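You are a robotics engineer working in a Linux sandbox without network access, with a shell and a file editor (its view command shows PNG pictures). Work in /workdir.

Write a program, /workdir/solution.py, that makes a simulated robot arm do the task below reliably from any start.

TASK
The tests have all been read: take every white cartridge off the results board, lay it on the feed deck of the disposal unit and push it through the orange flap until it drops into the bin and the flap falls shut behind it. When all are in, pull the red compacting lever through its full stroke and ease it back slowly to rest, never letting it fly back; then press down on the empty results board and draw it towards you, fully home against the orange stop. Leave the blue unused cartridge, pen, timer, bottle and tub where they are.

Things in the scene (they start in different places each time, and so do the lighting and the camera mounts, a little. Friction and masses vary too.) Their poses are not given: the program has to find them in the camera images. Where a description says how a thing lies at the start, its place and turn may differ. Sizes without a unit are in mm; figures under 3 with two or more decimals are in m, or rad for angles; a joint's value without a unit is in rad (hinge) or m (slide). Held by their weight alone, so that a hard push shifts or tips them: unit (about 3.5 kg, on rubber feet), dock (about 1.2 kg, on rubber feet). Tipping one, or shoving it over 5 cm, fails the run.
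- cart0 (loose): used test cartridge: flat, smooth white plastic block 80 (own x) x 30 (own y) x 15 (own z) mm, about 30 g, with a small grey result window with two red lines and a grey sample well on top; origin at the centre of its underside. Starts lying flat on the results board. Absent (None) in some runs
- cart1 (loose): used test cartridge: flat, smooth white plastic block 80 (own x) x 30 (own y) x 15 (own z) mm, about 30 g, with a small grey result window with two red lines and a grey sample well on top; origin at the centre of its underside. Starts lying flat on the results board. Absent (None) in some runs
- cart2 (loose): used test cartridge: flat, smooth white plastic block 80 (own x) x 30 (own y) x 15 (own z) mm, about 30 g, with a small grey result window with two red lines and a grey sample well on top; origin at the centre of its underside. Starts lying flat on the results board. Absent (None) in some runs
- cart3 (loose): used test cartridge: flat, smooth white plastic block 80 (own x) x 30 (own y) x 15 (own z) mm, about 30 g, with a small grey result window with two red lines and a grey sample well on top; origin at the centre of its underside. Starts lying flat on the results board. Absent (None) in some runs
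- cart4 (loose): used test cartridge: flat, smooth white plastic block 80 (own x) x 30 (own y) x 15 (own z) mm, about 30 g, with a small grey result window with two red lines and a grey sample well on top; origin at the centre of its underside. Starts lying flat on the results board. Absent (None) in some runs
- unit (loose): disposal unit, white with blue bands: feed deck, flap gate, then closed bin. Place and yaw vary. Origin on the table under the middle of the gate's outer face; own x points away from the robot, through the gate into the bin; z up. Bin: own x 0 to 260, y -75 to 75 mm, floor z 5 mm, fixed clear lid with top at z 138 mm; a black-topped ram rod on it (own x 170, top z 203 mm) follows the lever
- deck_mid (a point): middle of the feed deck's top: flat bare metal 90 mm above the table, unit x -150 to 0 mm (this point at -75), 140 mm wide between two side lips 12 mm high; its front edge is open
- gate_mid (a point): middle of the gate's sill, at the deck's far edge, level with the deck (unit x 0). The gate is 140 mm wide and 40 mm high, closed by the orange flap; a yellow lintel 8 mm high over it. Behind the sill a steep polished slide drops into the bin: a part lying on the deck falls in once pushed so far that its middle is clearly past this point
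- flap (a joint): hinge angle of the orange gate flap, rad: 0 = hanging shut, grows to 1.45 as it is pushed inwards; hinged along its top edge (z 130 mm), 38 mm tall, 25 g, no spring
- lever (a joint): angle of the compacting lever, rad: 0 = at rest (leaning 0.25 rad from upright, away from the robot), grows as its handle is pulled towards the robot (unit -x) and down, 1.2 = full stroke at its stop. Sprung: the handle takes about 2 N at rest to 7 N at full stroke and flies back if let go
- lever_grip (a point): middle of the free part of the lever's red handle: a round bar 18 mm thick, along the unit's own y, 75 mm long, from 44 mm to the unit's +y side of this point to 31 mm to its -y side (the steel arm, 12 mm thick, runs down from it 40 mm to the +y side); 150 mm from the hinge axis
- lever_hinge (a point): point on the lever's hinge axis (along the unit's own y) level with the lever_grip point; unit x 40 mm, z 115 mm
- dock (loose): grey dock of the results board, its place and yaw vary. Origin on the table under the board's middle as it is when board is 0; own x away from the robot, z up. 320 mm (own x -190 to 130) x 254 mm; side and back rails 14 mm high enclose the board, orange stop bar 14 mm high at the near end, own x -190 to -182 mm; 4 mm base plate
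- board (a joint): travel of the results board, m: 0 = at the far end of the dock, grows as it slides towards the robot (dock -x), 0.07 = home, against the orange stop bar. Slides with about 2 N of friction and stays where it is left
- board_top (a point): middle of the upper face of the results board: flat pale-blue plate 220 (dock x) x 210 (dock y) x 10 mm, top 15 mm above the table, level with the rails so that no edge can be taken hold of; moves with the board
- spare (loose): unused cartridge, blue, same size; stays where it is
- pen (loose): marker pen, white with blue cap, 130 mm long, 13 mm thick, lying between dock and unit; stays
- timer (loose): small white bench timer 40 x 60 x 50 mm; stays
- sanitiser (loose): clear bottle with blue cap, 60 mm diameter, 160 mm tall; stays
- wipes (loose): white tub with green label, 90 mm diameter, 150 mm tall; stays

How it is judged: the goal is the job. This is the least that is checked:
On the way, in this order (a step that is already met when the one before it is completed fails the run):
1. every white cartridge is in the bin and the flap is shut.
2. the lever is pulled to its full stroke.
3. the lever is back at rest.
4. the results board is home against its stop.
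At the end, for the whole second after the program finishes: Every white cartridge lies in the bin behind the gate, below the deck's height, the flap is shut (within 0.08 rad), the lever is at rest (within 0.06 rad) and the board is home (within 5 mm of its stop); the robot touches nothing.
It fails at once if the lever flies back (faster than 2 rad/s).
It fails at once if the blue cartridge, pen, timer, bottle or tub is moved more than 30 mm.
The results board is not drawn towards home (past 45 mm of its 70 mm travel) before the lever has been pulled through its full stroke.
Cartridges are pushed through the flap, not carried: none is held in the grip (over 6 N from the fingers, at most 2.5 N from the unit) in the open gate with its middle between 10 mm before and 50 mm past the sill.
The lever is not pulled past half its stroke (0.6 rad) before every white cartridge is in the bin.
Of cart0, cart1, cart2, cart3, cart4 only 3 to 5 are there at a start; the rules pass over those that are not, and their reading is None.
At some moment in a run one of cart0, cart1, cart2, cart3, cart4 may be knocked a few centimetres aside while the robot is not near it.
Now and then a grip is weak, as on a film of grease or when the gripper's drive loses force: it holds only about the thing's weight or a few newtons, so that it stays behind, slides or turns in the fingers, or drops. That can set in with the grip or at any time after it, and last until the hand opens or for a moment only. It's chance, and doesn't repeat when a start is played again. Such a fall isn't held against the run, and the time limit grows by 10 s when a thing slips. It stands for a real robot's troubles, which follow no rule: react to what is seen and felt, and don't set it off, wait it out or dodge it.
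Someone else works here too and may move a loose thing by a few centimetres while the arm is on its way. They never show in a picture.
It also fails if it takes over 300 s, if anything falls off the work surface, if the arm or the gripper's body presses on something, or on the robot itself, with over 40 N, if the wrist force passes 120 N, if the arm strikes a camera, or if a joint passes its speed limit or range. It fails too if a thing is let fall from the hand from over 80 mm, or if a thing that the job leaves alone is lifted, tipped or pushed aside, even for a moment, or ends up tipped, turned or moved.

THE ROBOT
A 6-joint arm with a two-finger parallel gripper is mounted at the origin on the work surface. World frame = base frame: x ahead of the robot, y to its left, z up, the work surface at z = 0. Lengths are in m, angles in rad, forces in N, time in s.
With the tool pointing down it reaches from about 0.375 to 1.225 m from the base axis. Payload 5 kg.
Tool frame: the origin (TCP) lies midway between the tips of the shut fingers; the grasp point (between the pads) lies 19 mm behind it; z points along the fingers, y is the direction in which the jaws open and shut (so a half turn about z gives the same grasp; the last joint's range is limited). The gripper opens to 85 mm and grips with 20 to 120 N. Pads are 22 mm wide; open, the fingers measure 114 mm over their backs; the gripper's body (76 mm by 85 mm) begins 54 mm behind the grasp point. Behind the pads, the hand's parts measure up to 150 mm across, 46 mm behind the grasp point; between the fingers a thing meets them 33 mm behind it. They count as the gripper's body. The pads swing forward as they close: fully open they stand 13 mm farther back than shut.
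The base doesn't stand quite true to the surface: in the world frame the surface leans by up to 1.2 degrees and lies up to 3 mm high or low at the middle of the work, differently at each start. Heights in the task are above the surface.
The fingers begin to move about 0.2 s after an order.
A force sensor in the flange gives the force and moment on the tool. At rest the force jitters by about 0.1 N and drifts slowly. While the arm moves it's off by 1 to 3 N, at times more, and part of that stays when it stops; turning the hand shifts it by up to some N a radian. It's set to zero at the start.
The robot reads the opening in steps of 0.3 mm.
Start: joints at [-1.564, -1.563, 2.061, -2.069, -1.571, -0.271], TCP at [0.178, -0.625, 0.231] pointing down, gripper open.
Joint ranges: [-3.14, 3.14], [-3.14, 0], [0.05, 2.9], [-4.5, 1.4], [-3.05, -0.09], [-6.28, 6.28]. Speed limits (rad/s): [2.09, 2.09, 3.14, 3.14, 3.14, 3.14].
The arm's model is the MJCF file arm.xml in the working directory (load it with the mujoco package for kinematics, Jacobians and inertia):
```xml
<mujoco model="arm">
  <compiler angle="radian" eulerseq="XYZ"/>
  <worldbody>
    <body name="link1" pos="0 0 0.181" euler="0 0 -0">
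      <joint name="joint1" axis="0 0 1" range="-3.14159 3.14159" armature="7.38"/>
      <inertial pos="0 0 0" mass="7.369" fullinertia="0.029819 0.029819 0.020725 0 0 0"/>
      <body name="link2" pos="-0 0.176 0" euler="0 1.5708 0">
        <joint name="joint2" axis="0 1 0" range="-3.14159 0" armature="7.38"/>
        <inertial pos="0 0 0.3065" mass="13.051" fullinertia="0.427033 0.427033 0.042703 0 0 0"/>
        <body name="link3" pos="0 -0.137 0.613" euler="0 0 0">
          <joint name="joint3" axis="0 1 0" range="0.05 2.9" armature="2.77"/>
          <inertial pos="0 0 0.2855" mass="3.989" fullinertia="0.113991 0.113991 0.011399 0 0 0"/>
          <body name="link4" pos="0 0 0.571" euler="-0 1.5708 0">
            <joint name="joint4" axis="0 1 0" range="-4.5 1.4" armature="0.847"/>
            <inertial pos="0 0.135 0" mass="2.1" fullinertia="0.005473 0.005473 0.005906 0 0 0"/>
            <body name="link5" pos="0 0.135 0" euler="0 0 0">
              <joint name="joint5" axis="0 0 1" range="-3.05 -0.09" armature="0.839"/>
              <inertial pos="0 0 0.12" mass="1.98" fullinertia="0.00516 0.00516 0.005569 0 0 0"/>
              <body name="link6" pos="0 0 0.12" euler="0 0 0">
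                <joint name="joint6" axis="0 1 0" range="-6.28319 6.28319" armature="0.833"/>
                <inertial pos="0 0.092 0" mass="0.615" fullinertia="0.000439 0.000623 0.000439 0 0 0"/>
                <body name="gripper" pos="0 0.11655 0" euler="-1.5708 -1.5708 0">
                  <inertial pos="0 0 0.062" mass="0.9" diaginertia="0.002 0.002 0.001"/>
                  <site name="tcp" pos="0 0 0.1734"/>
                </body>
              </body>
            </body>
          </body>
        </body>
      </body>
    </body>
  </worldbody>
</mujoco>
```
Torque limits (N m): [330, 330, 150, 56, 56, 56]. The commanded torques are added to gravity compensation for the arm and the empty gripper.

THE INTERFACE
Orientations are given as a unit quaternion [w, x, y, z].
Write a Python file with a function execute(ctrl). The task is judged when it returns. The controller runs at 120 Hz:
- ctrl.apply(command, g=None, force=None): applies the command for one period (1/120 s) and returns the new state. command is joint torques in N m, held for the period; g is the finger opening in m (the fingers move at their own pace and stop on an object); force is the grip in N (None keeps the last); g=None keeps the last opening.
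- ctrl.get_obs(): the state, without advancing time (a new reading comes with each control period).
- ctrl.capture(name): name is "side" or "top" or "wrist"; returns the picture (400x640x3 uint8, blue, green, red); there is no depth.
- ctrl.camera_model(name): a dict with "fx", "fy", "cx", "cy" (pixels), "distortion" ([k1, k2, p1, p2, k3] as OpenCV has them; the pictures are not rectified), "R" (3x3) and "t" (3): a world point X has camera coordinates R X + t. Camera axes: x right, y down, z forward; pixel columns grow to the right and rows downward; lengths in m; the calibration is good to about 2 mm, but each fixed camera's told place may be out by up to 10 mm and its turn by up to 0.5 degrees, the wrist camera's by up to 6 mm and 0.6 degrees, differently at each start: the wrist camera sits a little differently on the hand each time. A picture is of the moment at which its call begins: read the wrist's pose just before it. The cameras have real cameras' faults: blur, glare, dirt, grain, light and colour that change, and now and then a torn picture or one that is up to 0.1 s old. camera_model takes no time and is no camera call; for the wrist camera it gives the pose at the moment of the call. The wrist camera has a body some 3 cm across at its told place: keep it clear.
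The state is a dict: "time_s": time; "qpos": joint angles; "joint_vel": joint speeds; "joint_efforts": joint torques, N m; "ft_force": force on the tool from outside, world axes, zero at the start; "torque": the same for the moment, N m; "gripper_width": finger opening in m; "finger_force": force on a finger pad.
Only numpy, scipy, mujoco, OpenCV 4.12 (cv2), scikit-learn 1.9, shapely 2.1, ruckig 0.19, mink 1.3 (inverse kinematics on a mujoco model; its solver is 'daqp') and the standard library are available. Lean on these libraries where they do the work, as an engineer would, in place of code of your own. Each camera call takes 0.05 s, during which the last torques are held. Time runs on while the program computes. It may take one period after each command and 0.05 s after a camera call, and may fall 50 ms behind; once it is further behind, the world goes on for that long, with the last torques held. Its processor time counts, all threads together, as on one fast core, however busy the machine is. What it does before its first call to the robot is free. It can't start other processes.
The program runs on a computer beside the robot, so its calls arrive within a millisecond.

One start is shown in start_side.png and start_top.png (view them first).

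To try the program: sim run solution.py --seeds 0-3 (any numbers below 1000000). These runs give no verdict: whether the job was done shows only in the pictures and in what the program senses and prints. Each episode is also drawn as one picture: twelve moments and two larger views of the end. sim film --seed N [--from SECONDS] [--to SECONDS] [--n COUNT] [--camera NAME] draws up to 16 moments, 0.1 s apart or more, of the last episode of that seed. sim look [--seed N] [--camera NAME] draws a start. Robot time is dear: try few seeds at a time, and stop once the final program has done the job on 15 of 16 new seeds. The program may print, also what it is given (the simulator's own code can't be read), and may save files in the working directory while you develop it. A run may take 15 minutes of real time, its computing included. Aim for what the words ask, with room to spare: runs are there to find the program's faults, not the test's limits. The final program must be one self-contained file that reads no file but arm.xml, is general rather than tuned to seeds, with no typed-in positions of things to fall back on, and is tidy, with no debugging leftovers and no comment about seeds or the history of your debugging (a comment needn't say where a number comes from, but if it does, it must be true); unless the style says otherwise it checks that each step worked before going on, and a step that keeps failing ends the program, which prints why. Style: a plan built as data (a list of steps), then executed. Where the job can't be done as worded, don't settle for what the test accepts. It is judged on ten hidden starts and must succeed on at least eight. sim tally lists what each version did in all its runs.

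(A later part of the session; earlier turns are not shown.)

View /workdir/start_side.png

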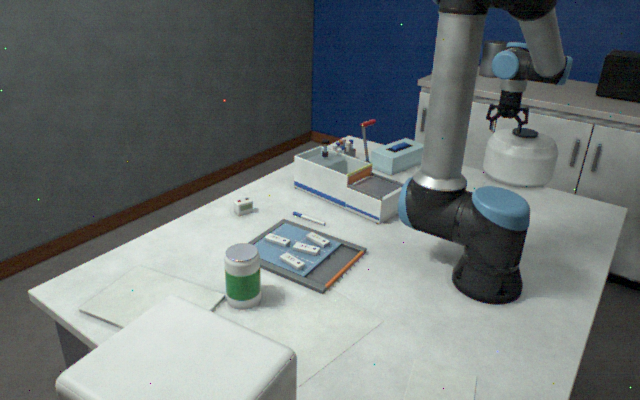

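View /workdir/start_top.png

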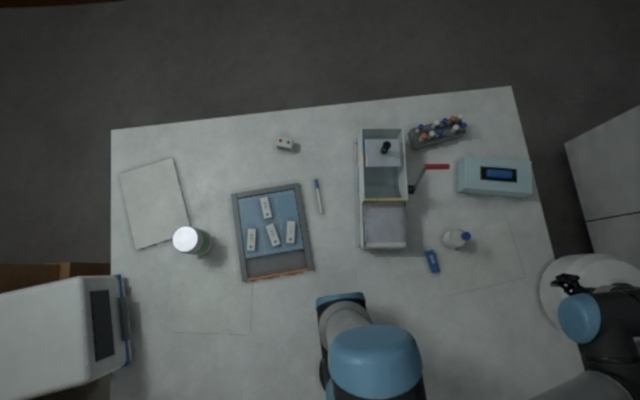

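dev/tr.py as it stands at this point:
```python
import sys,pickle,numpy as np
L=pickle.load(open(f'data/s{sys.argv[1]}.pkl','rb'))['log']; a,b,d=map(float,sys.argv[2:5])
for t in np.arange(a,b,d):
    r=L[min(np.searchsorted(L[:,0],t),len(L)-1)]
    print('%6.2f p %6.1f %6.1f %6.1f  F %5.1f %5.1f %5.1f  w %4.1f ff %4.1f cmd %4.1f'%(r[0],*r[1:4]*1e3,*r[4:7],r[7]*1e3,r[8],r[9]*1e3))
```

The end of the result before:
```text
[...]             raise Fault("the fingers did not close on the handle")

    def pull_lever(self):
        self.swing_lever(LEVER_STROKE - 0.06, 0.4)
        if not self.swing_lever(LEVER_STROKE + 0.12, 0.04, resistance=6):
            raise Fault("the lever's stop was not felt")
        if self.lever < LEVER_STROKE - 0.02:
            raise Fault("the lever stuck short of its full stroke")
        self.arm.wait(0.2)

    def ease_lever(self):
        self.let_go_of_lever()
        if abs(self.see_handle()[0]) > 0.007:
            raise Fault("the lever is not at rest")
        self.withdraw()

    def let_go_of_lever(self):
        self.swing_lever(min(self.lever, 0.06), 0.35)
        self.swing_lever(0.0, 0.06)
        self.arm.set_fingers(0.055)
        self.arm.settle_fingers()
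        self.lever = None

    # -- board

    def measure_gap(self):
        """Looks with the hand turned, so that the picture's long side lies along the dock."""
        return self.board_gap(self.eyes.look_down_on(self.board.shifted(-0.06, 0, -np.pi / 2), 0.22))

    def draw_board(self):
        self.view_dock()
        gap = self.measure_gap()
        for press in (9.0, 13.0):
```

```bash
cd /workdir; python dev/tr.py 11 38.5 39.3 0.05; for s in 3 4 5 6 7 8 9 10 11 12 13; do echo -n "$s: "; grep flap_angle data/s$s.txt | awk '{printf "%s ",$4}'; echo; done; sed -n '1180,1270p' solution.py
```

```text
 38.50 p  587.5   72.6   15.5  F   1.3   0.9   0.3  w 47.9 ff  0.0 cmd  0.0
 38.55 p  587.5   72.6   15.5  F   1.3   0.7   0.1  w 47.9 ff  0.0 cmd  0.0
 38.60 p  587.5   72.6   15.6  F   1.4   0.7   0.4  w 44.5 ff  0.0 cmd  0.0
 38.65 p  587.5   72.6   15.6  F   1.3   0.6   0.3  w 37.1 ff  0.0 cmd  0.0
 38.70 p  587.5   72.6   15.5  F   0.7   1.1   2.2  w 29.7 ff  3.2 cmd  0.0
 38.75 p  587.8   72.6   15.8  F   1.3   0.7   0.7  w 28.7 ff 40.0 cmd  0.0
 38.80 p  587.7   72.6   15.7  F   0.5   0.8   3.6  w 28.7 ff 40.3 cmd  0.0
 38.85 p  587.7   72.6   15.7  F   1.8   0.4   2.0  w 28.7 ff 40.2 cmd  0.0
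 38.90 p  587.5   72.6   16.1  F   1.5   1.4  -1.0  w 28.7 ff 39.9 cmd  0.0
 38.95 p  587.3   72.6   17.9  F   1.7   1.2  -2.0  w 29.7 ff 13.6 cmd  0.0
 39.00 p  587.3   72.7   22.3  F   1.7  -0.2  -1.8  w 30.0 ff  1.9 cmd  0.0
 39.05 p  587.3   72.7   29.3  F   2.0  -0.8  -1.8  w 30.0 ff  0.6 cmd  0.0
 39.10 p  587.4   72.7   38.7  F   2.1  -0.6  -0.2  w 28.4 ff  0.0 cmd  0.0
 39.15 p  587.4   72.8   50.1  F   2.1   1.1   0.3  w 21.6 ff  0.0 cmd  0.0
 39.20 p  587.5   72.8   60.2  F   2.0   1.0   3.9  w 13.6 ff  0.0 cmd  0.0
 39.25 p  587.4   72.9   63.7  F   1.9   0.7   3.2  w  5.6 ff  0.0 cmd  0.0
3: 0.0857 0.0862 0.0866 0.0788 0.0863 0.0786 
4: 0.0541 0.0619 0.0618 0.0543 0.0687 
5: 0.0606 0.0624 0.0548 0.0698 0.0626 0.0627 
6: 0.0705 0.0782 0.0780 0.0783 0.0773 
7: 0.0630 0.0629 0.0628 0.0630 0.0629 
8: 0.0620 0.0560 0.0561 0.0558 0.0563 0.0558 
9: 0.0694 0.0711 0.0708 0.0636 0.0709 0.0715 0.0711 
10: 0.0750 0.0778 0.0777 0.0777 0.0773 0.0777 
11: 0.0760 0.0769 0.0692 0.0771 0.0765 
12: 0.0419 0.0500 0.0567 0.0571 0.0577 0.0573 
13: 0.0414 0.0490 0.0562 0.0562 0.0562 0.0491 
        for press in (9.0, 13.0):
            homewards = self.board.at(-1, 0) - self.board.at(0, 0)
            self.touch(self.board.shifted(0.02, 0), BOARD.z)
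            self.slide(max(gap - 0.005, 0) * homewards, press)
            self.slide(0.015 * homewards, press, 0.005, self.arm.feels(-homewards, 4))
            self.lift_off()
            self.board = self.board.shifted(-gap, 0)
            gap = self.measure_gap()
            if gap < 0.0015:
                return
        raise Fault(f"the board is still {gap * 1000:.0f} mm from its stop")

    # -- after a failure

    def withdraw(self):
        """Brings the hand to where any step can start from."""
        arm = self.arm
        if self.lever is not None:
            self.let_go_of_lever()
        arm.rise(CARRY_Z, speed=0.15)
        if self.unit and np.linalg.norm(self.unit.local(arm.pose()[0]) - HANDLE[1:3]) < 0.12:
            arm.rise(LEVER_VIEW_Z)
            arm.travel(self.unit.at(-DECK_LENGTH / 2, 0.05, LEVER_VIEW_Z), self.unit.yaw)


# ---------------------------------------------------------------- the plan

class Step(NamedTuple):
    title: str
    action: Callable
    args: tuple = ()
    back: int = 0       # after a failure, resume this many steps earlier
    tries: int = 3


SURVEY = [
    Step("find the dock and the unit", Job.find_things),
    Step("calibrate the wrist camera", Job.calibrate_camera),
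    Step("count the cartridges and feel the board", Job.count_and_feel_board),
    Step("feel the deck", Job.feel_deck),
    Step("note the tub and the pen", Job.see_bystanders),
]


def build_plan(cartridges):
    plan = []
    for n in range(1, cartridges + 1):
        plan += [
            Step(f"pick cartridge {n}", Job.pick, tries=6),
            Step(f"lay cartridge {n} on the deck", Job.lay, (LANES[n % len(LANES)],), back=1, tries=4),
            Step(f"push cartridge {n} through the flap", Job.push, back=2),
        ]
    return plan + [
        Step("confirm that all are in the bin", Job.confirm_binned, back=3),
        Step("grip the lever", Job.grip_lever),
        Step("pull the lever to its stop", Job.pull_lever, back=1),
        Step("ease the lever back to rest", Job.ease_lever, back=2),
        Step("draw the board home", Job.draw_board),
    ]


def run(job, plan):
    """Works through a plan. Raises Fault if a step keeps failing."""
    failures, index = Counter(), 0
    while index < len(plan):
        step = plan[index]
        try:
            step.action(job, *step.args)
            print(f"done: {step.title}")
            index += 1
        except Fault as fault:
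            failures[index] += 1
            print(f"failed: {step.title}: {fault}")
            job.withdraw()
            if failures[index] == step.tries:
                raise Fault(f"'{step.title}' failed {step.tries} times: {fault}") from fault
            index -= step.back


def execute(ctrl):
    cv2.setNumThreads(1)
    job = Job(ctrl)
    try:
        run(job, SURVEY)
        run(job, build_plan(job.remaining))
        print("the job is done")
    except Fault as fault:
        print(f"giving up: {fault}")
    job.arm.wait(0.3)
```

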